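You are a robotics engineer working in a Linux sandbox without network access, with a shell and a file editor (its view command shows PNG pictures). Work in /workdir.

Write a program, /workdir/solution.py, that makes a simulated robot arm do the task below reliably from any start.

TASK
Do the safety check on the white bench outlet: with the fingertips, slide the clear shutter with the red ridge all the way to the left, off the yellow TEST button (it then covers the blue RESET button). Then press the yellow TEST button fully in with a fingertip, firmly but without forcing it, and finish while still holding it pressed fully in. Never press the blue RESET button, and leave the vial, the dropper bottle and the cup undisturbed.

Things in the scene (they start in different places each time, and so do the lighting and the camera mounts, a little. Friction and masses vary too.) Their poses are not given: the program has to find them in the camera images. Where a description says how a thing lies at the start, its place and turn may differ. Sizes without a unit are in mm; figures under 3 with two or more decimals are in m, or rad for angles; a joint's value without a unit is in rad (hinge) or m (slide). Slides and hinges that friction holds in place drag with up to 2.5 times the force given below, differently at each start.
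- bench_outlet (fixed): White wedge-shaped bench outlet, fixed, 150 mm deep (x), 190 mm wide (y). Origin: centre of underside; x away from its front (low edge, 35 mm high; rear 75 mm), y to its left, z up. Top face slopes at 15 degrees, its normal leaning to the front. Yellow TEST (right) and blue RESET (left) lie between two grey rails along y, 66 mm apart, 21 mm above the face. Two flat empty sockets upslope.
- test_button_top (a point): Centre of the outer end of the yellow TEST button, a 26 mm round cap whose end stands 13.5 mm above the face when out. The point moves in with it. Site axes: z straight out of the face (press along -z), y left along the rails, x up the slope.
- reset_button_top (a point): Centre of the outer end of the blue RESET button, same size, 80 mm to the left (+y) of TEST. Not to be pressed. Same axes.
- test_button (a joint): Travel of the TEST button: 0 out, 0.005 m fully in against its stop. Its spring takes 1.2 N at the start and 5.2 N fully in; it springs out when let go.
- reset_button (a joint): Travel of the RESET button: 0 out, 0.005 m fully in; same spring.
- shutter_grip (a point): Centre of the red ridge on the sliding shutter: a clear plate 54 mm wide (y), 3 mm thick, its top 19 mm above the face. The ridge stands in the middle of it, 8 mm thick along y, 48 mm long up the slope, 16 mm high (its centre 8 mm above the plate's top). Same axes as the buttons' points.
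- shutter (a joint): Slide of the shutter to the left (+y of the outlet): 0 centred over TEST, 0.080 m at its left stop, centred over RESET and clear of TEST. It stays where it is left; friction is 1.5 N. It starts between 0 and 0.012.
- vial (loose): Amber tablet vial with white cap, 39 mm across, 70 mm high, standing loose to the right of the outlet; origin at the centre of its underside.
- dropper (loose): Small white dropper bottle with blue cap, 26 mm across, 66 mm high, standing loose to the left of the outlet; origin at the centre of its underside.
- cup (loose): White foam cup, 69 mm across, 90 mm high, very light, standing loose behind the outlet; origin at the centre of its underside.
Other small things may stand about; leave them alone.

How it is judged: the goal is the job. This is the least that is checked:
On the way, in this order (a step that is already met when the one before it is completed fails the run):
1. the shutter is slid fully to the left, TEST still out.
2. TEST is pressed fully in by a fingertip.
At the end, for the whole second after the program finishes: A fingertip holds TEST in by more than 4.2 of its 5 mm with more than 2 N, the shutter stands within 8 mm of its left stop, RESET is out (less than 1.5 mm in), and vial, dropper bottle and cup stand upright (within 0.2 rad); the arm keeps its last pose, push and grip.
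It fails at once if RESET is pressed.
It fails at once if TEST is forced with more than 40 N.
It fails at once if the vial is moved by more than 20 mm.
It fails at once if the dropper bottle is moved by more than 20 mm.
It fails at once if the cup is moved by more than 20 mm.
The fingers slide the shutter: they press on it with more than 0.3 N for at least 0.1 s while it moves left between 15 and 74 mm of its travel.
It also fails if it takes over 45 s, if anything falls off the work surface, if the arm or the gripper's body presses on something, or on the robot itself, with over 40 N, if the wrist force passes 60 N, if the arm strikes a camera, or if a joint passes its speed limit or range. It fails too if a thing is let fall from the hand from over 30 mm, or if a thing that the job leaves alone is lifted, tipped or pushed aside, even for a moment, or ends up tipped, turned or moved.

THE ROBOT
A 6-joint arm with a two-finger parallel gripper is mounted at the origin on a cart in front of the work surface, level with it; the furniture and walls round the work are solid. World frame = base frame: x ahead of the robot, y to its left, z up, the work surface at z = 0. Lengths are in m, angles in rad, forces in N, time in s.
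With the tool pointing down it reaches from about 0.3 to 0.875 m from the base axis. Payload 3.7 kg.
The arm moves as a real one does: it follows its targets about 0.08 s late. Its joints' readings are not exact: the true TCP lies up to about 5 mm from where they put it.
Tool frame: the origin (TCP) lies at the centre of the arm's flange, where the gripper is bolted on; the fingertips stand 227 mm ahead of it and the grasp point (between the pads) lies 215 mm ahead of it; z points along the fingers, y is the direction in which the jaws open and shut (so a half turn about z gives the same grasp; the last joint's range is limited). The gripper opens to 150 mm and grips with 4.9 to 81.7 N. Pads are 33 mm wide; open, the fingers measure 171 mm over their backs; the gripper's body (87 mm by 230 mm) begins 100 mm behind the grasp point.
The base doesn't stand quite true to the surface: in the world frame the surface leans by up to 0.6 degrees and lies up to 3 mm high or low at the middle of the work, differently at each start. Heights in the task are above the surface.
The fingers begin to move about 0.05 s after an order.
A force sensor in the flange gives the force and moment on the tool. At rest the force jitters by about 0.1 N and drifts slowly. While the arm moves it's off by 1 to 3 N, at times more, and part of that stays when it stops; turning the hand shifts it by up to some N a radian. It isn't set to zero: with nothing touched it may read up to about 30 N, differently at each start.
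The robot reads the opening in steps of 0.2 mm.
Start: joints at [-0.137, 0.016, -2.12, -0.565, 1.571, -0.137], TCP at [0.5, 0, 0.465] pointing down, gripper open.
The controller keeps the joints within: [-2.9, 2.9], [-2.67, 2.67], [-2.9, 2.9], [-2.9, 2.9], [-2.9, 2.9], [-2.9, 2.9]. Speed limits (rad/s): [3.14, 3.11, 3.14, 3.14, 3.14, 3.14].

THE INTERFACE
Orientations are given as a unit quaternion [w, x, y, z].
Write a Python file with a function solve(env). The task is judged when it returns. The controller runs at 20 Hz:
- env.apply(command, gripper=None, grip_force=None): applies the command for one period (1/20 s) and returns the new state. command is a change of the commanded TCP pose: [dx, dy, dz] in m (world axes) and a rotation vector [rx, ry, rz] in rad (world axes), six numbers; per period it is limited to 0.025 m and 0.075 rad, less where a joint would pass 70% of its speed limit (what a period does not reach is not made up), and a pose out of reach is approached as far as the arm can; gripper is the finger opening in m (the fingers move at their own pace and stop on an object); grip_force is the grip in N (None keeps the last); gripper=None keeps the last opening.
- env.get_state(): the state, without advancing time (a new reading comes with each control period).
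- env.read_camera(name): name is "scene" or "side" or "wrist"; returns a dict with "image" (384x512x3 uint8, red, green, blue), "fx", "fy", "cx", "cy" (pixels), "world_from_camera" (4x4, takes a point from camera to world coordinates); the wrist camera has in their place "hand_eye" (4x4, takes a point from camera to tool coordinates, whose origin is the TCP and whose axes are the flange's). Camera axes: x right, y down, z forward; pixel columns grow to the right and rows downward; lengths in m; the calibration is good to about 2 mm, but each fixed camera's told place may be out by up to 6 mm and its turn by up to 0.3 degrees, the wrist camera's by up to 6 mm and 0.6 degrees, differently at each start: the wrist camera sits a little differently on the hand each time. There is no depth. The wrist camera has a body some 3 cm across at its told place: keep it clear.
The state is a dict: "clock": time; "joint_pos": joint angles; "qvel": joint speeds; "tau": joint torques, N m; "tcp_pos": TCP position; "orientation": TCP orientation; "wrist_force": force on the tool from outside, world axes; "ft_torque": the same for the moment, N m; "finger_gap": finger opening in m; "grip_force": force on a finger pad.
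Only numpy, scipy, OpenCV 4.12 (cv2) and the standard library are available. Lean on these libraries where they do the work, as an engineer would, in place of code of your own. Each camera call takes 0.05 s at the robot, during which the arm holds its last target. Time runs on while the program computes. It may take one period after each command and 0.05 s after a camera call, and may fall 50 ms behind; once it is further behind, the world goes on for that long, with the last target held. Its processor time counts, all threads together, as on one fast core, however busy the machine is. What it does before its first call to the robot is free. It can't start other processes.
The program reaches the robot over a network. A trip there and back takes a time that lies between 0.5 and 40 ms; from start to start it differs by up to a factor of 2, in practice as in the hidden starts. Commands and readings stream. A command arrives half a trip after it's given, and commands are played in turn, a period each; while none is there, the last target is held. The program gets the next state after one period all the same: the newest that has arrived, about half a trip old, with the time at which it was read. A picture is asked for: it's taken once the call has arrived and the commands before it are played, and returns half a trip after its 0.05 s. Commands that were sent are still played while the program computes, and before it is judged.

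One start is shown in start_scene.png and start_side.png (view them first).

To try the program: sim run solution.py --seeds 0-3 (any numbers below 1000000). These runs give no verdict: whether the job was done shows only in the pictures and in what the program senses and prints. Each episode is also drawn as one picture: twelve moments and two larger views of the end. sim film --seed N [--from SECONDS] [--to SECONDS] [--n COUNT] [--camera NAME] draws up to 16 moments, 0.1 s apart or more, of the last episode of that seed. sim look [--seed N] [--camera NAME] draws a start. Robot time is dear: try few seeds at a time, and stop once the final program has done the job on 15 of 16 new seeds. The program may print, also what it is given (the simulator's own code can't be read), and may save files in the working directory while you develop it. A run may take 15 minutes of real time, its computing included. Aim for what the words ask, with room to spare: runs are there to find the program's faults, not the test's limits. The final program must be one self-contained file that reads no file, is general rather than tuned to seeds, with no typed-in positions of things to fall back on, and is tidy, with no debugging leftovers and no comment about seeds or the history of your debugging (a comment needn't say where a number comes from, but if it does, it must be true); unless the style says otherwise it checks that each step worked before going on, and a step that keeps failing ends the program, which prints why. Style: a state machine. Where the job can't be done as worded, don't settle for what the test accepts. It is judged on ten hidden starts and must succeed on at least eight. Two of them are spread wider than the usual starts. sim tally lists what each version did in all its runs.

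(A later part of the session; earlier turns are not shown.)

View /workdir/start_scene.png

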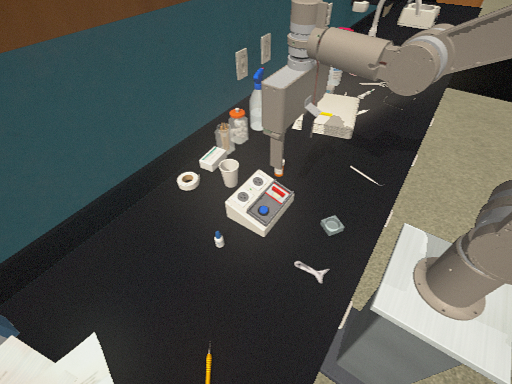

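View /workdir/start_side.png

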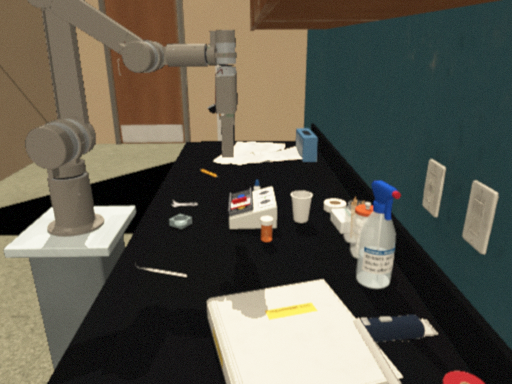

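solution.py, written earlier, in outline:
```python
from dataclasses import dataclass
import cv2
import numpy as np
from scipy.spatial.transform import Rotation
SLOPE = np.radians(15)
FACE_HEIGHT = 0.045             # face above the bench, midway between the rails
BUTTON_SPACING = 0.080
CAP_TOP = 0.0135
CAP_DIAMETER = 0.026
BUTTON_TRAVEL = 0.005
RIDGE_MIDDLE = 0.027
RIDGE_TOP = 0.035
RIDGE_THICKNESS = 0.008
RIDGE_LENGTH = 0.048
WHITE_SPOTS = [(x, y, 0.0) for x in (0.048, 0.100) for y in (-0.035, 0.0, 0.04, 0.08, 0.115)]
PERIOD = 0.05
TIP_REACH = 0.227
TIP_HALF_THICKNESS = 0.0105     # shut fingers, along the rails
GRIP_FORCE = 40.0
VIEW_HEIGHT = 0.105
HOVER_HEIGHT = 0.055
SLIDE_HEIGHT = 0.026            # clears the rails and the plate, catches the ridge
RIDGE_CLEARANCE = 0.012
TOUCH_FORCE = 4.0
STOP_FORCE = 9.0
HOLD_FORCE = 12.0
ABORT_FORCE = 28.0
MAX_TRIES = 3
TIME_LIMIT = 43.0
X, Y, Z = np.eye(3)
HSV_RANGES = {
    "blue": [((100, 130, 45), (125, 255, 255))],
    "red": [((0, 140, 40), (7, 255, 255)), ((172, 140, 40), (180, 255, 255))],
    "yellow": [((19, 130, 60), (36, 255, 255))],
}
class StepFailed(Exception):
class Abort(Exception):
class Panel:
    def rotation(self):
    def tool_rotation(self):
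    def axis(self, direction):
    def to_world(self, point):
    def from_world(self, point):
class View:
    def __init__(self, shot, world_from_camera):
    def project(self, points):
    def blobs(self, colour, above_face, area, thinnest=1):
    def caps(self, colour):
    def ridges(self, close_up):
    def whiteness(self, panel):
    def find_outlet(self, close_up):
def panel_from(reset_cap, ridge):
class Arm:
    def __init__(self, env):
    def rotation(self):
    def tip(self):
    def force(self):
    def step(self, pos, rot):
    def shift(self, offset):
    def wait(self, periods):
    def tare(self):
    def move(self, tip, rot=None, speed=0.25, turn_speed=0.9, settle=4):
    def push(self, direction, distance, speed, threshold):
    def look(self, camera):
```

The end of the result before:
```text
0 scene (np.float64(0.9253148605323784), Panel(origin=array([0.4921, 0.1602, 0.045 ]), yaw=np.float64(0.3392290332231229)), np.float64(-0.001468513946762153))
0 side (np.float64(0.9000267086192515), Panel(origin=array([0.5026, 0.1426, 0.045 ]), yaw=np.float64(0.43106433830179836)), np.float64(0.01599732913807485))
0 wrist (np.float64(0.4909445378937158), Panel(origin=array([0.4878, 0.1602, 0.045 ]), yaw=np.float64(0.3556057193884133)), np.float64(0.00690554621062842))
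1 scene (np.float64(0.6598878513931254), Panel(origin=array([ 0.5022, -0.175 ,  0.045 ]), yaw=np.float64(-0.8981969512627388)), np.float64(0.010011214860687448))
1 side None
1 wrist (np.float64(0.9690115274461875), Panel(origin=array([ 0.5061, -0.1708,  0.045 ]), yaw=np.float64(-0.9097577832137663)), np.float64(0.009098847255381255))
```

```bash
cd /workdir; cat solution.py dev/wrap.py > dev/run.py; sim run dev/run.py --seeds 0-1
```

```text
seed 0: ran (20.02 s)
  peaks (forces smoothed over 0.04 s; joint_speed as a share of its limit): {'wrist_N': 24.61, 'joint_speed': 0.28}
  printed:
    log 25016
    [(np.float64(0.66), Panel(origin=array([ 0.5022, -0.175 ,  0.045 ]), yaw=np.float64(-0.8981969512627388)), np.float64(0.01)), None, (np.float64(0.97), Panel(origin=array([ 0.5062, -0.1709,  0.045 ]), yaw=np.float64(-0.9078385418743845)), np.float64(0.0091))]
    0.4607319718555733 Panel(origin=array([ 0.5057, -0.1707,  0.045 ]), yaw=np.float64(-0.9030402304639291)) 0.009926802814442671 [ 0.0002 -0.0005  0.0007]
    0.46066486728233474 Panel(origin=array([ 0.5058, -0.1709,  0.045 ]), yaw=np.float64(-0.9009950451444461)) 0.009933513271766527 [ 0.0003 -0.0002  0.0007]
    True
    ridge top 0.03473195989416989
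    False
    True
    stop 0.06625867092085967
    [array([-0.001 ,  0.0004,  0.014 ])] [array([0.0011, 0.0808, 0.027 ])]
    True
seed 1: stopped at 6.72 s: the program stopped with an error, or used up its computing time (6.72 s)
  peaks (forces smoothed over 0.04 s; joint_speed as a share of its limit): {'wrist_N': 28.41, 'joint_speed': 0.44}
  printed:
    Traceback (most recent call last):
      File "/workdir/dev/run.py", line 295, in solve
        try: _solve(W())
             ~~~~~~^^^^^
      File "/workdir/dev/run.py", line 258, in solve
        arm.move(panel.to_world([0, travel, RIDGE_TOP + .008]), settle=0)
        ~~~~~~~~^^^^^^^^^^^^^^^^^^^^^^^^^^^^^^^^^^^^^^^^^^^^^^^^^^^^^^^^^
      File "/workdir/dev/run.py", line 210, in move
        raise Abort("the hand met something on a free move")
    program.Abort: the hand met something on a free move
    log 4418
    [(np.float64(0.93), Panel(origin=array([0.4921, 0.1602, 0.045 ]), yaw=np.float64(0.3392290332231229)), np.float64(-0.0015)), (np.float64(0.9), Panel(origin=array([0.5026, 0.1426, 0.045 ]), yaw=np.float64(0.43106433830179836)), np.float64(0.016)), (np.float64(0.49), Panel(origin=array([0.488 , 0.1603, 0.045 ]), yaw=np.float64(0.35893579857481994)), np.float64(0.007))]
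    0.45286108613620346 Panel(origin=array([0.487 , 0.1621, 0.045 ]), yaw=np.float64(0.3747298670590395)) 0.001286108613620345 [-0.      0.0002  0.0009]
    0.4529120234053984 Panel(origin=array([0.4869, 0.1621, 0.045 ]), yaw=np.float64(0.37419686837479854)) 0.0012912023405398409 [ 0.0003 -0.0002  0.0007]
    True
    ridge top 0.03406942087175783
seed 0 drawn, picture: /workdir/pics/film_4_0.png
seed 1 drawn, picture: /workdir/pics/film_4_1.png
2 run
```

```bash
cd /workdir; cat > dev/show.py <<'E'
import pickle,sys,cv2,numpy as np
sys.path.insert(0,'.')
from solution import *
np.set_printoptions(precision=2,suppress=True,linewidth=200)
L=pickle.load(open(f'dev/log_{sys.argv[1]}.pkl','rb'))
P=Panel(L['marks'][0][2],L['marks'][0][3]); marks={m[1]:m[0] for m in L['marks']}
f0=L['steps'][L['marks'][1][1]-1][1]['wrist_force']
cmd=np.zeros(3)
for i,(c,s) in enumerate(L['steps']):
    cmd+=c[:3]
    if i in marks: print('==',marks[i])
    if i<L['marks'][0][1] and i%4: continue
    tip=s['tcp_pos']+Rotation.from_quat(s['orientation'],scalar_first=True).apply([0,0,.227])
    print(i,'%.2f'%s['clock'],P.from_world(tip)*1e3,P.rotation.inv().apply(cmd+[.4998,0,.4647]-s['tcp_pos'])*1e3,P.rotation.inv().apply(s['wrist_force']-f0))
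ims=[r['image'] for n,i,r in L['shots'] if n=='wrist']
while len(ims)%3: ims.append(ims[0]*0)
cv2.imwrite('dev/a.png',np.vstack([np.hstack(ims[i:i+3]) for i in range(0,len(ims),3)])[...,::-1])
E
python3 dev/show.py 4418 | tail -22; python3 dev/show.py 25016
```

View /workdir/dev/a.png

View /workdir/pics/film_4_0.png

```text
105 5.64 [ 0.68  1.16 40.48] [-0.36  0.04 -1.54] [ 0.18 -0.8   0.85]
106 5.69 [ 0.68  1.16 39.99] [-0.36  0.04 -1.54] [ 0.   -0.81  1.07]
107 5.74 [ 0.68  1.15 39.49] [-0.36  0.04 -1.54] [ 0.07 -0.62  1.22]
108 5.79 [ 0.68  1.15 38.99] [-0.36  0.05 -1.54] [ 0.03 -1.07  1.06]
109 5.84 [ 0.68  1.15 38.49] [-0.36  0.04 -1.54] [ 0.32 -1.25  1.07]
110 5.89 [ 0.68  1.15 37.99] [-0.36  0.04 -1.54] [-0.14 -0.75  0.8 ]
111 5.94 [ 0.68  1.15 37.49] [-0.36  0.04 -1.54] [-0.04 -0.56  1.14]
112 5.99 [ 0.68  1.15 36.99] [-0.36  0.04 -1.54] [-0.77 -0.54  1.24]
113 6.04 [ 0.68  1.15 36.49] [-0.36  0.04 -1.54] [ 0.05 -1.    1.1 ]
114 6.09 [ 0.68  1.15 35.99] [-0.36  0.04 -1.54] [ 0.3  -0.66  0.85]
115 6.14 [ 0.68  1.15 35.49] [-0.36  0.05 -1.54] [-0.09 -0.57  0.79]
116 6.19 [ 0.68  1.15 34.99] [-0.36  0.04 -1.54] [-0.12 -0.58  0.62]
117 6.24 [ 0.68  1.15 34.49] [-0.36  0.04 -1.54] [-0.12 -0.52  1.04]
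118 6.29 [ 0.81  1.1  34.19] [-0.34  0.03 -1.74] [-5.98  1.13 13.82]
119 6.34 [ 0.95  1.06 34.08] [-0.28 -0.03 -1.63] [-12.71   2.58  24.46]
120 6.39 [ 0.97  1.05 34.05] [-0.17 -0.11 -1.6 ] [-13.85   2.49  28.02]
121 6.44 [ 0.95  1.07 34.07] [-0.12 -0.14 -1.62] [-12.79   2.19  25.86]
122 6.49 [ 0.95  1.06 34.07] [-0.12 -0.15 -1.62] [-12.95   2.18  25.79]
123 6.54 [ 0.95  1.07 34.07] [-0.12 -0.15 -1.62] [-12.95   2.21  25.91]
124 6.59 [ 0.95  1.07 34.07] [-0.12 -0.15 -1.62] [-12.73   2.09  25.79]
== side
125 6.71 [ 0.95  1.07 34.07] [-0.12 -0.15 -0.7 ] [-12.78   2.25  25.93]
0 0.26 [-83.42 101.13 221.81] [-0.11 -0.21 -0.19] [-3.39 -0.71  1.45]
4 0.46 [-82.65 101.28 220.73] [-2.2  -2.6  -5.05] [-3.15 -1.28  1.64]
8 0.66 [-83.    97.74 210.47] [-3.93 -4.05 -8.09] [-3.38 -0.39  1.99]
12 0.86 [-83.25  92.2  193.84] [ -5.42  -4.53 -10.5 ] [-1.2  -0.5   0.99]
16 1.06 [-83.67  85.24 172.93] [ -6.07  -3.92 -11.62] [-2.47  0.26  1.2 ]
20 1.26 [-83.67  77.36 150.53] [ -6.21  -2.3  -11.02] [-1.13  0.15  1.27]
24 1.46 [-84.18  70.53 130.06] [-4.96 -1.04 -8.85] [-0.19  0.38  0.01]
28 1.66 [-84.7   65.42 114.4 ] [-3.04 -0.24 -5.33] [-0.2   1.07  0.3 ]
32 1.86 [-84.96  62.74 105.93] [-0.93  0.19 -1.09] [0.71 0.16 0.16]
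36 2.06 [-84.56  62.94 105.33] [-0.36  0.   -0.49] [-0.04  0.91  0.18]
40 2.33 [-84.53  63.12 105.51] [-1.02 -1.17 -0.46] [-0.17  1.16 -0.03]
44 2.53 [-85.56  62.34 105.5 ] [-0.05 -0.29 -0.45] [0.01 0.15 0.14]
== hover
47 2.77 [-85.52  62.46 105.67] [ 0.66 -0.74 -1.04] [ 0.17  0.81 -0.17]
48 2.82 [-85.37  62.48 105.73] [ 2.72 -2.   -2.37] [ 0.19  0.8  -0.2 ]
49 2.87 [-84.38  62.21 105.8 ] [ 5.45 -3.62 -4.5 ] [-0.12  0.32  0.57]
50 2.92 [-82.27  61.07 105.08] [ 8.28 -5.2  -6.55] [-0.4   1.49  0.73]
51 2.97 [-78.92  58.92 103.18] [10.81 -6.61 -8.07] [-0.63  1.29  1.53]
52 3.02 [-74.22  55.95 100.28] [12.8  -7.83 -9.09] [ 0.17 -0.28  1.06]
53 3.07 [-68.35  52.26  96.61] [14.24 -8.78 -9.72] [-0.11  1.28  0.76]
54 3.12 [-61.65  48.02  92.43] [ 15.25  -9.43 -10.08] [-0.12  0.84  0.16]
55 3.17 [-54.34  43.38  87.94] [ 15.79  -9.74 -10.21] [-0.44  0.51  0.03]
56 3.22 [-46.63  38.5   83.26] [ 15.8   -9.71 -10.06] [ 0.52 -0.07  1.26]
57 3.27 [-38.75  33.53  78.51] [15.27 -9.33 -9.61] [0.37 0.42 1.26]
58 3.32 [-30.98  28.64  73.84] [14.19 -8.63 -8.86] [ 1.1  -0.09  0.24]
59 3.37 [-23.59  23.99  69.4 ] [12.62 -7.61 -7.83] [ 1.08 -0.87  0.05]
60 3.42 [-16.82  19.73  65.34] [10.59 -6.32 -6.56] [ 0.14 -0.59  0.42]
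61 3.47 [-10.9   16.03  61.81] [ 8.19 -4.82 -5.09] [-0.33 -0.07  0.84]
62 3.52 [-6.06 13.1  58.97] [ 5.51 -3.21 -3.51] [ 0.11  0.26 -0.23]
63 3.57 [-2.47 11.01 56.93] [ 2.67 -1.54 -1.89] [ 0.98 -0.61  0.  ]
64 3.62 [-0.26  9.8  55.73] [ 0.5  -0.29 -0.69] [ 0.68 -0.56 -0.81]
65 3.67 [ 0.63  9.43 55.33] [-0.35  0.16 -0.29] [ 0.55 -0.11 -0.35]
66 3.72 [ 0.73  9.53 55.38] [-0.42  0.16 -0.35] [-0.1   0.14 -0.15]
67 3.77 [ 0.73  9.57 55.4 ] [-0.41  0.15 -0.36] [ 0.02  0.12 -0.06]
68 3.82 [ 0.67  9.65 55.42] [-0.36  0.08 -0.38] [0.23 0.41 0.04]
69 3.87 [ 0.6   9.76 55.43] [-0.29 -0.01 -0.4 ] [ 0.13 -0.   -0.07]
70 3.92 [ 0.55  9.84 55.45] [-0.23 -0.09 -0.41] [-0.03  0.12 -0.17]
71 3.97 [ 0.51  9.9  55.46] [-0.19 -0.14 -0.42] [0. 0. 0.]
== touch
72 4.02 [ 0.49  9.93 55.46] [-0.17 -0.16 -0.93] [-0.27 -0.06  0.18]
73 4.07 [ 0.59  9.99 55.55] [-0.19 -0.17 -1.52] [-0.11  0.11  0.55]
74 4.12 [ 0.9  10.14 55.75] [-0.26 -0.17 -2.22] [0.4  0.09 0.31]
75 4.17 [ 1.03 10.24 55.57] [-0.26 -0.2  -2.54] [0.04 0.02 0.41]
76 4.22 [ 0.92 10.26 55.03] [-0.19 -0.24 -2.5 ] [0.39 0.68 0.6 ]
77 4.27 [ 0.72 10.26 54.34] [-0.09 -0.3  -2.3 ] [0.57 0.4  0.24]
78 4.32 [ 0.58 10.31 53.66] [-0.02 -0.37 -2.12] [ 0.04  0.53 -0.  ]
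79 4.37 [ 0.49 10.37 53.02] [ 0.02 -0.45 -1.99] [-0.12 -0.05 -0.28]
80 4.42 [ 0.42 10.43 52.44] [ 0.05 -0.52 -1.9 ] [-0.26  0.12 -0.  ]
81 4.47 [ 0.39 10.46 51.88] [ 0.06 -0.56 -1.84] [ 0.06  0.25 -0.03]
82 4.52 [ 0.41 10.41 51.33] [ 0.03 -0.52 -1.79] [0.28 0.02 0.33]
83 4.57 [ 0.45 10.34 50.79] [-0.02 -0.47 -1.76] [0.47 0.26 0.43]
84 4.62 [ 0.5  10.26 50.26] [-0.07 -0.4  -1.72] [ 0.19 -0.31  0.52]
85 4.67 [ 0.55 10.19 49.74] [-0.12 -0.35 -1.7 ] [ 0.2  -0.32  0.2 ]
86 4.72 [ 0.59 10.13 49.22] [-0.16 -0.29 -1.68] [0.14 0.06 0.87]
87 4.77 [ 0.62 10.09 48.71] [-0.2  -0.26 -1.67] [ 0.2  -0.28  0.45]
88 4.82 [ 0.65 10.05 48.2 ] [-0.22 -0.23 -1.66] [0.12 0.03 0.44]
89 4.87 [ 0.66 10.03 47.69] [-0.24 -0.2  -1.66] [ 0.31 -0.22  0.61]
90 4.92 [ 0.68 10.01 47.19] [-0.25 -0.19 -1.65] [0.16 0.39 0.65]
91 4.97 [ 0.68 10.   46.68] [-0.26 -0.18 -1.65] [0.02 0.08 0.55]
92 5.02 [ 0.69  9.99 46.18] [-0.27 -0.17 -1.65] [-0.02 -0.17  0.39]
93 5.07 [ 0.69  9.98 45.68] [-0.27 -0.17 -1.64] [ 0.28 -0.06  0.33]
94 5.12 [ 0.7   9.98 45.18] [-0.27 -0.16 -1.64] [ 0.05 -0.25  0.62]
95 5.17 [ 0.7   9.98 44.68] [-0.27 -0.16 -1.64] [ 0.48 -0.84  0.6 ]
96 5.22 [ 0.7   9.98 44.18] [-0.27 -0.16 -1.64] [ 0.61 -0.42  1.09]
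97 5.27 [ 0.7   9.98 43.68] [-0.28 -0.16 -1.64] [ 0.74 -0.24  0.87]
98 5.32 [ 0.7   9.98 43.18] [-0.27 -0.16 -1.64] [ 0.27 -0.05  0.36]
99 5.37 [ 0.7   9.98 42.68] [-0.28 -0.16 -1.64] [0.25 0.17 0.86]
100 5.42 [ 0.7   9.98 42.18] [-0.27 -0.16 -1.64] [0.03 0.03 0.57]
101 5.47 [ 0.7   9.98 41.68] [-0.27 -0.16 -1.64] [ 0.2  -0.06  0.88]
102 5.52 [ 0.7   9.98 41.18] [-0.28 -0.16 -1.64] [ 0.54 -0.33  0.76]
103 5.57 [ 0.7   9.98 40.68] [-0.27 -0.16 -1.64] [ 0.48 -0.21  0.65]
104 5.62 [ 0.7   9.98 40.18] [-0.27 -0.16 -1.64] [ 0.07 -0.11  0.96]
105 5.67 [ 0.7   9.98 39.68] [-0.27 -0.16 -1.64] [0.56 0.22 0.88]
106 5.72 [ 0.7   9.98 39.18] [-0.27 -0.16 -1.64] [0.59 0.18 0.29]
107 5.77 [ 0.7   9.98 38.68] [-0.27 -0.16 -1.64] [0.42 0.17 0.5 ]
108 5.82 [ 0.7   9.98 38.18] [-0.27 -0.16 -1.64] [0.16 0.39 0.64]
109 5.87 [ 0.7   9.98 37.68] [-0.27 -0.16 -1.64] [0.35 0.45 0.76]
110 5.92 [ 0.7   9.98 37.18] [-0.27 -0.16 -1.64] [0.68 0.39 0.55]
111 5.97 [ 0.7   9.98 36.68] [-0.27 -0.16 -1.64] [0.81 0.18 0.79]
112 6.02 [ 0.7   9.98 36.18] [-0.27 -0.16 -1.64] [0.01 0.44 0.66]
113 6.07 [ 0.7   9.98 35.68] [-0.28 -0.16 -1.64] [0.1  0.58 0.79]
114 6.12 [ 0.7   9.98 35.18] [-0.27 -0.16 -1.64] [-0.23  0.44  0.5 ]
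115 6.17 [ 0.82 10.09 34.89] [-0.27 -0.17 -1.86] [-4.2  -2.25 10.99]
116 6.22 [ 0.9  10.45 34.78] [-0.23 -0.24 -1.74] [-6.45 -2.35 16.84]
117 6.27 [ 0.93 10.79 34.73] [-0.21 -0.29 -1.69] [-7.98 -2.39 19.57]
118 6.32 [ 0.95 10.9  34.73] [-0.2  -0.31 -1.69] [-8.5  -2.03 19.64]
119 6.37 [ 0.95 10.91 34.73] [-0.2  -0.31 -1.69] [-8.59 -2.1  19.62]
120 6.42 [ 0.95 10.9  34.73] [-0.2  -0.31 -1.69] [-8.67 -1.91 19.48]
121 6.47 [ 0.95 10.9  34.73] [-0.2  -0.31 -1.69] [-8.65 -2.06 19.78]
== side
122 6.59 [ 0.95 10.9  34.73] [-0.2  -0.31 -0.76] [-8.71 -1.89 19.55]
123 6.64 [ 0.96 10.9  34.77] [-0.2  -0.3   1.63] [-8.39 -1.88 17.75]
124 6.69 [ 0.8  10.73 35.05] [-0.28 -0.28  4.36] [-1.9   2.52  4.16]
125 6.74 [ 0.64 10.01 36.09] [-0.47 -0.13  5.75] [-0.04  0.12 -0.28]
126 6.79 [ 0.92  9.71 38.48] [-0.77  0.02  4.29] [-0.16 -0.27 -0.2 ]
127 6.84 [ 1.53  9.83 41.43] [-1.01 -0.7   1.34] [0.1  0.21 0.2 ]
128 6.89 [ 2.14  9.94 43.61] [-1.14 -2.84 -0.84] [0.58 0.29 1.62]
129 6.94 [ 1.98  9.39 44.32] [-0.9  -5.79 -1.55] [0.15 1.02 1.31]
130 6.99 [ 1.22  7.29 43.95] [-0.49 -8.27 -1.18] [0.03 1.05 0.09]
131 7.04 [ 0.78  3.99 43.72] [-0.21 -9.6  -0.95] [0.45 0.69 0.63]
132 7.09 [ 0.47 -0.4  43.47] [-0.04 -9.63 -0.7 ] [-0.54  0.63  1.07]
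133 7.14 [ 0.21 -5.26 43.16] [ 0.05 -8.44 -0.39] [-0.09  0.64  1.45]
134 7.19 [ 0.03 -9.91 42.89] [ 0.07 -6.23 -0.12] [0.02 0.7  0.64]
135 7.24 [ -0.04 -13.73  42.7 ] [ 0.03 -3.32  0.07] [ 0.13  0.78 -0.52]
136 7.29 [ -0.01 -16.25  42.6 ] [-0.05 -0.86 -0.67] [ 0.13 -0.44 -0.14]
137 7.34 [  0.35 -17.22  42.77] [-0.23  0.22 -3.2 ] [ 0.74 -0.27 -0.07]
138 7.39 [  1.11 -17.03  42.83] [-0.43  0.38 -6.67] [0.5  0.18 1.27]
139 7.44 [  1.48 -16.61  41.48] [-0.41  0.23 -9.1 ] [0.27 0.17 0.83]
140 7.49 [  1.47 -16.32  38.44] [-0.34  0.   -9.47] [0.24 0.71 1.83]
141 7.54 [  1.07 -16.28  34.28] [-0.23 -0.17 -7.67] [-0.18  1.15  0.71]
142 7.59 [  0.39 -16.46  30.02] [-0.05 -0.24 -4.25] [ 0.12  0.64 -0.1 ]
143 7.64 [ -0.31 -16.73  26.68] [ 0.14 -0.24 -0.91] [ 0.13  0.61 -0.37]
144 7.69 [ -0.73 -16.92  24.97] [ 0.26 -0.22  0.8 ] [-0.04  0.81 -0.03]
145 7.74 [ -0.59 -16.9   24.83] [ 0.21 -0.2   0.94] [-0.04  0.7   0.69]
146 7.79 [ -0.31 -16.79  25.11] [ 0.12 -0.2   0.66] [-0.03  1.02  0.32]
147 7.84 [ -0.06 -16.71  25.44] [ 0.03 -0.2   0.33] [0.3  0.82 0.61]
148 7.89 [  0.19 -16.63  25.79] [-0.06 -0.2  -0.02] [0.39 0.91 0.64]
149 7.94 [  0.39 -16.56  26.06] [-0.13 -0.2  -0.29] [0.19 0.78 0.5 ]
150 7.99 [  0.52 -16.52  26.24] [-0.18 -0.2  -0.47] [0.37 0.33 0.36]
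== slide
151 8.04 [  0.6  -16.49  26.35] [-0.21  1.8  -0.58] [0.02 0.64 0.5 ]
152 8.09 [  0.93 -16.2   26.51] [-0.38  3.6  -0.74] [-0.04  0.32  0.8 ]
153 8.14 [  1.24 -14.94  26.61] [-0.61  4.45 -0.84] [ 0.16 -0.16  0.85]
154 8.19 [  1.34 -13.11  26.56] [-0.73  4.57 -0.79] [0.31 0.1  0.67]
155 8.24 [  1.39 -10.93  26.57] [-0.76  4.41 -0.8 ] [ 0.41 -0.48  0.95]
156 8.29 [ 1.35 -8.72 26.6 ] [-0.71  4.2  -0.83] [ 0.45 -0.15  0.72]
157 8.34 [ 1.23 -6.57 26.6 ] [-0.61  4.05 -0.83] [ 0.69 -0.67  1.51]
158 8.39 [ 1.08 -4.49 26.57] [-0.51  3.95 -0.8 ] [ 0.26 -0.56  0.89]
159 8.44 [ 0.98 -2.52 26.54] [-0.42  3.9  -0.77] [-0.42 -1.95  1.41]
160 8.49 [ 1.04 -1.02 26.48] [-0.38  4.03 -0.71] [ 0.08 -2.9   2.78]
161 8.54 [ 1.04  0.95 26.51] [-0.38  4.08 -0.74] [ 0.54 -2.64  1.67]
162 8.59 [ 1.07  2.98 26.5 ] [-0.43  4.08 -0.73] [ 0.84 -3.1   1.02]
163 8.64 [ 1.1   5.05 26.5 ] [-0.47  4.06 -0.73] [ 1.43 -3.69  1.24]
164 8.69 [ 1.13  7.1  26.5 ] [-0.49  4.03 -0.73] [ 1.55 -3.4   0.96]
165 8.74 [ 1.15  9.14 26.51] [-0.51  4.   -0.74] [ 2.2  -2.85  0.63]
166 8.79 [ 1.16 11.18 26.52] [-0.52  3.98 -0.75] [ 2.63 -2.78 -0.01]
167 8.84 [ 1.16 13.2  26.53] [-0.53  3.97 -0.76] [ 2.38 -3.11 -0.2 ]
168 8.89 [ 1.13 15.25 26.54] [-0.51  3.95 -0.77] [ 2.49 -3.31 -0.19]
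169 8.94 [ 1.07 17.3  26.57] [-0.48  3.94 -0.8 ] [ 2.58 -3.85 -0.3 ]
170 8.99 [ 1.02 19.34 26.59] [-0.45  3.92 -0.83] [ 3.07 -3.67  0.16]
171 9.04 [ 0.97 21.38 26.63] [-0.41  3.91 -0.86] [ 2.65 -3.88 -0.53]
172 9.09 [ 0.92 23.41 26.66] [-0.38  3.9  -0.9 ] [ 2.37 -4.   -0.56]
173 9.14 [ 0.89 25.44 26.71] [-0.35  3.89 -0.95] [ 2.41 -2.99 -0.82]
174 9.19 [ 0.86 27.47 26.77] [-0.33  3.89 -1.  ] [ 2.9  -3.58 -1.05]
175 9.24 [ 0.83 29.5  26.83] [-0.31  3.88 -1.06] [ 1.85 -3.29 -1.22]
176 9.29 [ 0.84 31.51 26.86] [-0.31  3.88 -1.09] [ 2.68 -2.82 -1.59]
177 9.34 [ 0.88 33.5  26.84] [-0.32  3.87 -1.07] [ 2.51 -2.34 -1.18]
178 9.39 [ 0.93 35.54 26.81] [-0.35  3.85 -1.05] [ 1.88 -3.16 -0.76]
179 9.44 [ 0.97 37.57 26.79] [-0.37  3.83 -1.02] [ 1.94 -3.47  0.14]
180 9.49 [ 1.01 39.59 26.78] [-0.4   3.82 -1.01] [ 2.58 -3.23 -0.46]
181 9.54 [ 1.05 41.6  26.76] [-0.42  3.81 -0.99] [ 2.95 -3.12 -0.55]
182 9.59 [ 1.08 43.6  26.75] [-0.44  3.8  -0.98] [ 3.21 -3.15  0.62]
183 9.64 [ 1.09 45.6  26.73] [-0.45  3.8  -0.96] [ 4.01 -3.33  0.62]
184 9.69 [ 1.06 47.61 26.71] [-0.44  3.8  -0.94] [ 3.39 -3.36  0.74]
185 9.74 [ 1.   49.61 26.68] [-0.41  3.8  -0.91] [ 2.89 -3.42  1.03]
186 9.79 [ 0.95 51.6  26.64] [-0.38  3.8  -0.88] [ 2.67 -3.47  1.27]
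187 9.84 [ 0.9  53.59 26.61] [-0.36  2.3  -0.84] [ 3.17 -2.86  1.86]
188 9.89 [ 0.9  55.33 26.61] [-0.35  1.1  -0.84] [ 3.13 -3.42  0.9 ]
189 9.94 [ 0.85 56.33 26.6 ] [-0.32  0.63 -0.83] [ 2.95 -2.85  1.39]
190 9.99 [ 0.75 56.82 26.55] [-0.25  0.62 -0.78] [ 2.77 -3.44  1.93]
191 10.04 [ 0.65 57.15 26.5 ] [-0.21  0.74 -0.73] [ 2.37 -3.56  2.22]
192 10.09 [ 0.62 57.52 26.47] [-0.2   0.84 -0.7 ] [ 2.44 -3.2   2.7 ]
193 10.14 [ 0.64 57.97 26.47] [-0.23  0.88 -0.7 ] [ 2.07 -2.78  2.59]
194 10.19 [ 0.65 58.46 26.46] [-0.25  0.9  -0.69] [ 2.18 -2.59  2.79]
195 10.24 [ 0.67 58.96 26.46] [-0.26  0.89 -0.69] [ 2.21 -2.97  2.74]
196 10.29 [ 0.68 59.47 26.46] [-0.26  0.88 -0.69] [ 2.62 -3.12  2.37]
197 10.34 [ 0.69 59.98 26.45] [-0.27  0.87 -0.69] [ 2.42 -3.1   2.44]
198 10.39 [ 0.7  60.48 26.45] [-0.27  0.86 -0.68] [ 2.01 -2.9   2.22]
199 10.44 [ 0.71 60.98 26.45] [-0.28  0.85 -0.68] [ 1.91 -2.77  2.74]
200 10.49 [ 0.72 61.48 26.45] [-0.28  0.85 -0.68] [ 2.1  -2.91  2.32]
201 10.54 [ 0.73 61.98 26.44] [-0.29  0.84 -0.68] [ 2.17 -2.77  2.51]
202 10.59 [ 0.74 62.48 26.44] [-0.29  0.84 -0.67] [ 2.21 -2.59  2.7 ]
203 10.64 [ 0.74 62.98 26.44] [-0.3   0.84 -0.67] [ 2.68 -3.1   2.37]
204 10.69 [ 0.75 63.47 26.44] [-0.3   0.84 -0.67] [ 2.6  -2.61  2.68]
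205 10.74 [ 0.76 63.97 26.44] [-0.31  0.84 -0.67] [ 2.69 -2.87  2.66]
206 10.79 [ 0.77 64.46 26.44] [-0.31  0.85 -0.67] [ 2.5  -3.34  2.64]
207 10.84 [ 0.77 64.96 26.44] [-0.32  0.85 -0.67] [ 2.6  -2.9   2.66]
208 10.89 [ 0.7  65.45 26.39] [-0.29  0.85 -0.62] [ 2.47 -2.94  2.62]
209 10.94 [ 0.65 65.93 26.36] [-0.26  0.86 -0.59] [ 2.38 -2.9   1.95]
210 10.99 [ 0.73 66.1  26.31] [-0.25  0.96 -0.54] [ 0.44 -5.93  4.73]
211 11.04 [ 0.77 66.17 26.28] [-0.2   1.15 -0.51] [-0.2  -8.65  7.14]
212 11.09 [ 0.8  66.23 26.24] [-0.16  0.86 -0.47] [ -0.96 -10.7    9.14]
213 11.14 [ 0.82 66.26 26.21] [-0.13  0.65 -0.44] [ -1.61 -12.55  10.63]
214 11.19 [ 0.82 66.26 26.21] [-0.11  0.59 -0.43] [ -1.75 -12.45  11.03]
215 11.24 [ 0.83 66.26 26.21] [-0.12  0.6  -0.43] [ -1.7  -12.36  10.71]
216 11.29 [ 0.83 66.26 26.2 ] [-0.12  0.6  -0.43] [ -1.75 -12.53  10.8 ]
217 11.34 [ 0.83 66.26 26.21] [-0.12  0.6  -0.43] [ -1.85 -12.33  10.84]
== back
218 11.47 [ 0.83 66.26 26.21] [-0.12 -0.33 -0.43] [ -1.87 -12.57  10.93]
219 11.52 [ 0.83 66.26 26.2 ] [-0.12 -2.75 -0.43] [ -1.68 -12.34  11.07]
220 11.57 [ 0.74 66.09 26.19] [-0.13 -5.36 -0.42] [ 1.18 -5.54  5.58]
221 11.62 [ 0.15 65.69 26.16] [-0.03 -6.5  -0.39] [0.03 0.39 0.71]
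222 11.67 [-0.51 63.62 25.86] [ 0.3  -5.15 -0.1 ] [0.55 0.11 0.61]
223 11.72 [-0.92 60.86 25.44] [ 0.57 -2.7   1.21] [0.84 0.17 0.45]
224 11.77 [-1.27 59.01 25.17] [ 0.71 -1.14  3.99] [ 0.47 -0.37 -0.2 ]
225 11.82 [-1.   58.51 26.16] [ 0.57 -0.58  6.85] [ 0.47  0.18 -0.46]
226 11.87 [-0.66 58.33 28.41] [ 0.26 -0.38  9.34] [-0.19 -0.07 -0.88]
227 11.92 [-0.22 58.04 32.09] [-0.12 -0.15 10.69] [ 0.97  1.14 -0.31]
228 11.97 [ 0.28 57.99 37.12] [-0.39 -0.03 10.4 ] [ 0.23  0.18 -0.82]
229 12.02 [ 0.81 58.19 42.76] [-0.59  0.    8.62] [ 0.8  -0.7  -0.67]
230 12.07 [ 1.32 58.45 48.17] [-0.74 -0.    5.73] [0.69 0.49 0.14]
231 12.12 [ 1.75 58.67 52.69] [-0.84 -0.02  2.08] [0.62 0.57 1.  ]
232 12.17 [ 2.06 58.86 55.77] [-1.71 -0.02 -0.52] [0.17 0.04 0.36]
233 12.22 [ 1.96 58.94 57.17] [-3.97  0.04 -0.48] [0.34 0.16 0.66]
234 12.27 [ 0.72 58.79 57.43] [-6.92  0.17  1.58] [ 0.24 -0.2   0.06]
235 12.32 [-2.19 58.52 57.75] [-9.78  0.34  4.38] [ 0.76  0.69 -0.19]
236 12.37 [-6.65 58.33 59.06] [-12.23   0.52   6.88] [ 0.9   0.31 -0.09]
237 12.42 [-12.39  58.36  61.65] [-14.17   0.66   8.63] [-0.17 -0.25 -0.4 ]
238 12.47 [-19.06  58.65  65.44] [-15.6    0.73   9.57] [0.28 0.6  0.5 ]
239 12.52 [-26.53  59.1   70.01] [-16.46   0.74   9.9 ] [-0.08  0.6  -0.25]
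240 12.57 [-34.57  59.6   74.98] [-16.75   0.72   9.83] [-0.32  1.08  0.54]
241 12.62 [-42.92  60.09  80.07] [-16.41   0.68   9.46] [ 0.18 -0.13  0.96]
242 12.67 [-51.3   60.55  85.1 ] [-15.43   0.63   8.78] [ 0.16 -0.53 -0.11]
243 12.72 [-59.38  60.98  89.93] [-13.83   0.56   7.75] [ 0.06 -0.15  0.06]
244 12.77 [-66.83  61.38  94.41] [-11.69   0.47   6.4 ] [-0.25  0.53  0.63]
245 12.82 [-73.32  61.76  98.38] [-9.11  0.35  4.75] [-0.06 -0.13  0.4 ]
246 12.87 [-78.53  62.13 101.68] [-6.27  0.18  2.89] [-0.04 -0.33  0.81]
247 12.92 [-82.28  62.46 104.16] [-3.24 -0.03  0.89] [ 0.11 -0.4   0.46]
248 12.97 [-84.52  62.69 105.69] [-0.92 -0.19 -0.64] [0.61 0.09 1.21]
249 13.02 [-85.36  62.78 106.26] [-0.05 -0.28 -1.21] [0.75 0.51 0.51]
250 13.07 [-85.44  62.69 106.22] [ 0.01 -0.29 -1.17] [0.84 0.66 0.41]
251 13.12 [-85.45  62.66 106.19] [ 0.01 -0.29 -1.14] [1.01 0.45 0.43]
252 13.17 [-85.49  62.63 106.11] [ 0.02 -0.29 -1.07] [0.72 0.47 0.7 ]
253 13.22 [-85.5   62.55 105.98] [-0.01 -0.26 -0.93] [0.93 0.32 0.48]
254 13.35 [-85.47  62.36 105.72] [ 0.53 -0.64 -1.05] [0.86 0.01 0.58]
255 13.40 [-85.36  62.16 105.55] [ 2.32 -1.9  -2.02] [0.25 0.02 0.74]
256 13.45 [-84.78  61.4  104.93] [ 4.79 -3.61 -3.25] [-0.93  0.27  1.2 ]
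257 13.50 [-82.87  60.25 104.04] [ 7.25 -5.43 -4.87] [-0.93  0.74  1.17]
258 13.55 [-79.69  58.25 102.46] [ 9.47 -7.05 -6.39] [-0.96  1.02  0.93]
259 13.60 [-75.44  55.2   99.98] [11.37 -8.37 -7.5 ] [-0.38  0.72  0.64]
260 13.65 [-70.16  51.33  96.77] [12.85 -9.41 -8.27] [-0.71 -0.01  0.18]
261 13.70 [-64.07  46.81  93.03] [ 13.93 -10.17  -8.76] [-0.08  0.47  0.43]
262 13.75 [-57.36  41.84  88.92] [ 14.61 -10.63  -9.01] [-0.3   0.95  0.88]
263 13.80 [-50.21  36.55  84.57] [ 14.86 -10.77  -9.03] [ 0.69 -0.31  1.37]
264 13.85 [-42.82  31.09  80.09] [ 14.64 -10.57  -8.78] [-0.36  0.18  1.75]
265 13.90 [-35.4   25.63  75.6 ] [ 13.97 -10.03  -8.27] [-0.3  -0.73  0.79]
266 13.95 [-28.19  20.31  71.25] [12.84 -9.18 -7.5 ] [-0.62 -0.88  1.34]
267 14.00 [-21.4   15.31  67.16] [11.31 -8.03 -6.51] [0.26 0.95 1.08]
268 14.05 [-15.25  10.78  63.45] [ 9.42 -6.62 -5.31] [-0.28  0.24  0.66]
269 14.10 [-9.9   6.89 60.27] [ 7.22 -5.01 -3.98] [ 0.4  -0.13  1.39]
270 14.15 [-5.53  3.86 57.79] [ 4.82 -3.32 -2.64] [-0.22  0.4   0.31]
271 14.20 [-2.28  1.72 56.07] [ 2.29 -1.58 -1.3 ] [ 0.53 -0.17  0.17]
272 14.25 [-0.27  0.51 55.11] [ 0.37 -0.29 -1.21] [ 0.51 -0.07  0.46]
273 14.30 [ 0.66  0.21 54.78] [-0.4   0.17 -3.4 ] [ 0.12 -0.02  0.67]
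274 14.35 [ 1.12  0.57 54.41] [-0.5   0.11 -6.96] [0.08 0.26 1.07]
275 14.40 [ 1.47  1.08 52.9 ] [ -0.44  -0.1  -10.4 ] [ 1.12 -0.04  1.29]
276 14.45 [ 1.54  1.51 49.62] [ -0.32  -0.37 -12.59] [0.21 0.06 1.31]
277 14.50 [ 1.3   1.65 44.74] [ -0.18  -0.54 -13.2 ] [-0.05  0.72  2.01]
278 14.55 [ 0.91  1.59 38.98] [ -0.03  -0.61 -12.39] [ 0.18 -0.05  0.58]
279 14.60 [ 0.44  1.43 33.03] [  0.12  -0.63 -10.37] [0.31 0.45 0.45]
280 14.65 [-0.05  1.22 27.53] [ 0.27 -0.62 -7.39] [ 0.2   0.24 -0.17]
281 14.70 [-0.49  1.02 23.02] [ 0.4  -0.59 -3.75] [ 0.05  0.26 -0.29]
282 14.75 [-0.79  0.82 19.99] [ 0.47 -0.53 -0.72] [ 0.26 -0.12 -0.3 ]
283 14.80 [-0.79  0.71 18.74] [ 0.42 -0.46  0.53] [ 0.3   0.2  -0.07]
284 14.85 [-0.4   0.78 18.86] [ 0.26 -0.41  0.41] [0.61 0.24 0.66]
285 14.90 [-0.06  0.86 19.2 ] [ 0.14 -0.38  0.07] [0.42 0.04 0.48]
286 14.95 [ 0.22  0.92 19.56] [ 0.02 -0.35 -0.3 ] [0.28 0.24 0.36]
287 15.00 [ 0.46  0.95 19.86] [-0.08 -0.32 -0.59] [0.13 0.1  0.38]
288 15.05 [ 0.61  0.96 20.03] [-0.16 -0.29 -0.76] [0.45 0.11 0.77]
289 15.10 [ 0.7   0.95 20.1 ] [-0.21 -0.26 -0.84] [0.21 0.39 0.74]
== press
290 15.23 [ 0.78  0.89 20.12] [-0.27 -0.2  -1.1 ] [ 0.6  -0.12  0.52]
291 15.28 [ 0.83  0.88 20.14] [-0.3  -0.18 -1.37] [0.23 0.15 0.51]
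292 15.33 [ 1.07  0.95 20.29] [-0.39 -0.17 -1.77] [0.11 0.09 0.52]
293 15.38 [ 1.34  1.03 20.4 ] [-0.49 -0.16 -2.13] [ 0.3  -0.39  0.42]
294 15.43 [ 1.42  1.07 20.23] [-0.54 -0.17 -2.22] [ 0.26 -0.12  0.39]
295 15.48 [ 1.34  1.04 19.86] [-0.51 -0.17 -2.09] [-0.09 -0.46  0.75]
296 15.53 [ 1.2   0.98 19.41] [-0.46 -0.16 -1.89] [ 0.26 -0.42  0.25]
297 15.58 [ 1.06  0.92 18.96] [-0.41 -0.16 -1.69] [ 0.67 -0.12  0.22]
298 15.63 [ 0.94  0.88 18.54] [-0.37 -0.15 -1.52] [0.67 0.43 0.19]
299 15.68 [ 0.87  0.85 18.17] [-0.34 -0.15 -1.4 ] [0.72 0.89 0.19]
300 15.73 [ 0.82  0.82 17.84] [-0.32 -0.15 -1.32] [0.67 0.88 0.46]
301 15.78 [ 0.77  0.83 17.53] [-0.3  -0.16 -1.26] [0.43 0.92 0.24]
302 15.83 [ 0.75  0.83 17.24] [-0.29 -0.16 -1.23] [0.2  0.53 0.51]
303 15.88 [ 0.73  0.82 16.97] [-0.29 -0.16 -1.2 ] [0.2  0.53 0.4 ]
304 15.93 [ 0.72  0.81 16.7 ] [-0.28 -0.16 -1.18] [-0.08  0.81  0.58]
305 15.98 [ 0.72  0.8  16.44] [-0.28 -0.16 -1.17] [-0.25  0.8   0.51]
306 16.03 [ 0.71  0.8  16.18] [-0.28 -0.16 -1.16] [0.18 0.63 0.69]
307 16.08 [ 0.71  0.8  15.93] [-0.28 -0.16 -1.16] [0.12 0.51 0.49]
308 16.13 [ 0.7   0.81 15.67] [-0.27 -0.16 -1.15] [-0.18  0.36  0.68]
309 16.18 [ 0.7   0.81 15.42] [-0.27 -0.16 -1.15] [0.02 0.33 0.57]
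310 16.23 [ 0.7   0.81 15.17] [-0.27 -0.16 -1.15] [-0.09  0.53  0.77]
311 16.28 [ 0.7   0.8  14.92] [-0.27 -0.16 -1.15] [-0.28  0.23  0.7 ]
312 16.33 [ 0.7   0.8  14.67] [-0.27 -0.16 -1.15] [-0.1   0.06  1.1 ]
313 16.38 [ 0.7   0.8  14.42] [-0.27 -0.16 -1.15] [-0.12 -0.09  1.04]
314 16.43 [ 0.7   0.79 14.16] [-0.27 -0.16 -1.15] [ 0.14 -0.26  0.91]
315 16.48 [ 0.69  0.81 13.91] [-0.27 -0.16 -1.15] [0.19 0.42 0.61]
316 16.53 [ 0.7   0.82 13.67] [-0.27 -0.17 -1.15] [-0.21  0.17  1.78]
317 16.58 [ 0.71  0.83 13.46] [-0.27 -0.17 -1.19] [-0.48  0.21  1.98]
318 16.63 [ 0.71  0.83 13.23] [-0.26 -0.17 -1.21] [-0.58  0.07  2.1 ]
319 16.68 [ 0.71  0.83 12.99] [-0.25 -0.17 -1.22] [-1.   -0.02  2.15]
320 16.73 [ 0.71  0.83 12.74] [-0.25 -0.17 -1.22] [-0.96  0.11  2.65]
321 16.78 [ 0.71  0.83 12.49] [-0.25 -0.17 -1.22] [-0.91 -0.16  2.42]
322 16.83 [ 0.71  0.83 12.24] [-0.25 -0.17 -1.22] [-1.03 -0.02  2.59]
323 16.88 [ 0.71  0.83 11.98] [-0.25 -0.17 -1.22] [-0.51  0.08  2.99]
324 16.93 [ 0.71  0.83 11.73] [-0.26 -0.17 -1.21] [-0.45 -0.12  3.03]
325 16.98 [ 0.71  0.83 11.48] [-0.26 -0.17 -1.21] [-0.57 -0.06  3.45]
326 17.03 [ 0.71  0.83 11.23] [-0.26 -0.17 -1.21] [-0.63 -0.43  3.88]
327 17.08 [ 0.71  0.83 10.98] [-0.25 -0.17 -1.21] [-0.73 -0.23  4.31]
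328 17.13 [ 0.71  0.83 10.73] [-0.25 -0.17 -1.21] [-0.89 -0.38  4.48]
329 17.18 [ 0.71  0.83 10.48] [-0.26 -0.17 -1.21] [-1.16 -0.52  4.32]
330 17.23 [ 0.71  0.83 10.23] [-0.26 -0.17 -1.21] [-0.89 -0.77  4.69]
331 17.28 [0.71 0.83 9.98] [-0.26 -0.17 -1.21] [-1.21 -0.44  4.68]
332 17.33 [0.71 0.83 9.73] [-0.26 -0.17 -1.21] [-1.24 -0.71  4.64]
333 17.38 [0.7  0.83 9.48] [-0.25 -0.17 -1.21] [-0.84 -0.78  4.85]
334 17.43 [0.7  0.83 9.23] [-0.25 -0.17 -1.21] [-1.1  -1.05  4.88]
335 17.48 [0.7  0.83 8.98] [-0.25 -0.17 -1.21] [-1.21 -1.38  4.88]
336 17.53 [0.7  0.83 8.73] [-0.25 -0.17 -1.21] [-1.32 -1.39  4.72]
337 17.58 [0.72 0.84 8.52] [-0.25 -0.17 -1.26] [-3.29 -2.64  9.47]
338 17.63 [0.75 0.86 8.43] [-0.2  -0.15 -1.41] [-6.12 -4.31 13.86]
339 17.68 [0.77 0.88 8.34] [-0.16 -0.14 -1.32] [-8.47 -6.2  18.21]
340 17.73 [0.79 0.89 8.28] [-0.13 -0.14 -1.27] [-10.1   -7.1   20.98]
341 17.78 [0.8  0.9  8.28] [-0.12 -0.14 -1.26] [-10.47  -7.48  21.65]
342 17.83 [0.79 0.9  8.29] [-0.11 -0.13 -1.27] [-10.46  -7.31  21.2 ]
343 17.88 [0.79 0.9  8.29] [-0.11 -0.13 -1.27] [-10.32  -7.34  21.25]
344 17.93 [0.79 0.9  8.29] [-0.11 -0.13 -1.27] [-10.22  -7.13  21.39]
345 17.98 [0.79 0.9  8.28] [-0.11 -0.13 -1.27] [-10.33  -7.23  21.14]
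346 18.03 [0.79 0.9  8.29] [-0.11 -0.13 -1.27] [-10.14  -7.17  21.34]
347 18.08 [0.79 0.9  8.29] [-0.11 -0.13 -1.27] [-10.21  -7.19  21.03]
348 18.13 [0.79 0.9  8.29] [-0.11 -0.13 -1.27] [-10.24  -7.2   21.47]
349 18.18 [0.79 0.9  8.29] [-0.11 -0.13 -1.27] [-10.14  -7.17  21.14]
350 18.23 [0.79 0.9  8.29] [-0.11 -0.13 -1.27] [-10.06  -7.33  21.27]
351 18.28 [0.79 0.9  8.29] [-0.11 -0.13 -1.27] [-10.21  -7.04  21.06]
352 18.33 [0.79 0.9  8.29] [-0.11 -0.13 -1.27] [-10.05  -7.22  21.12]
353 18.38 [0.79 0.9  8.29] [-0.12 -0.13 -1.27] [-10.4   -6.84  21.25]
354 18.43 [0.79 0.9  8.29] [-0.11 -0.13 -1.27] [-10.25  -7.31  21.28]
355 18.48 [0.79 0.9  8.29] [-0.11 -0.13 -1.27] [-10.23  -7.33  21.16]
356 18.53 [0.79 0.9  8.29] [-0.11 -0.13 -1.27] [-10.16  -7.17  21.29]
357 18.58 [0.79 0.9  8.29] [-0.11 -0.13 -1.27] [-10.07  -7.28  21.26]
358 18.63 [0.79 0.89 8.29] [-0.12 -0.13 -1.27] [-10.1   -7.22  20.91]
```

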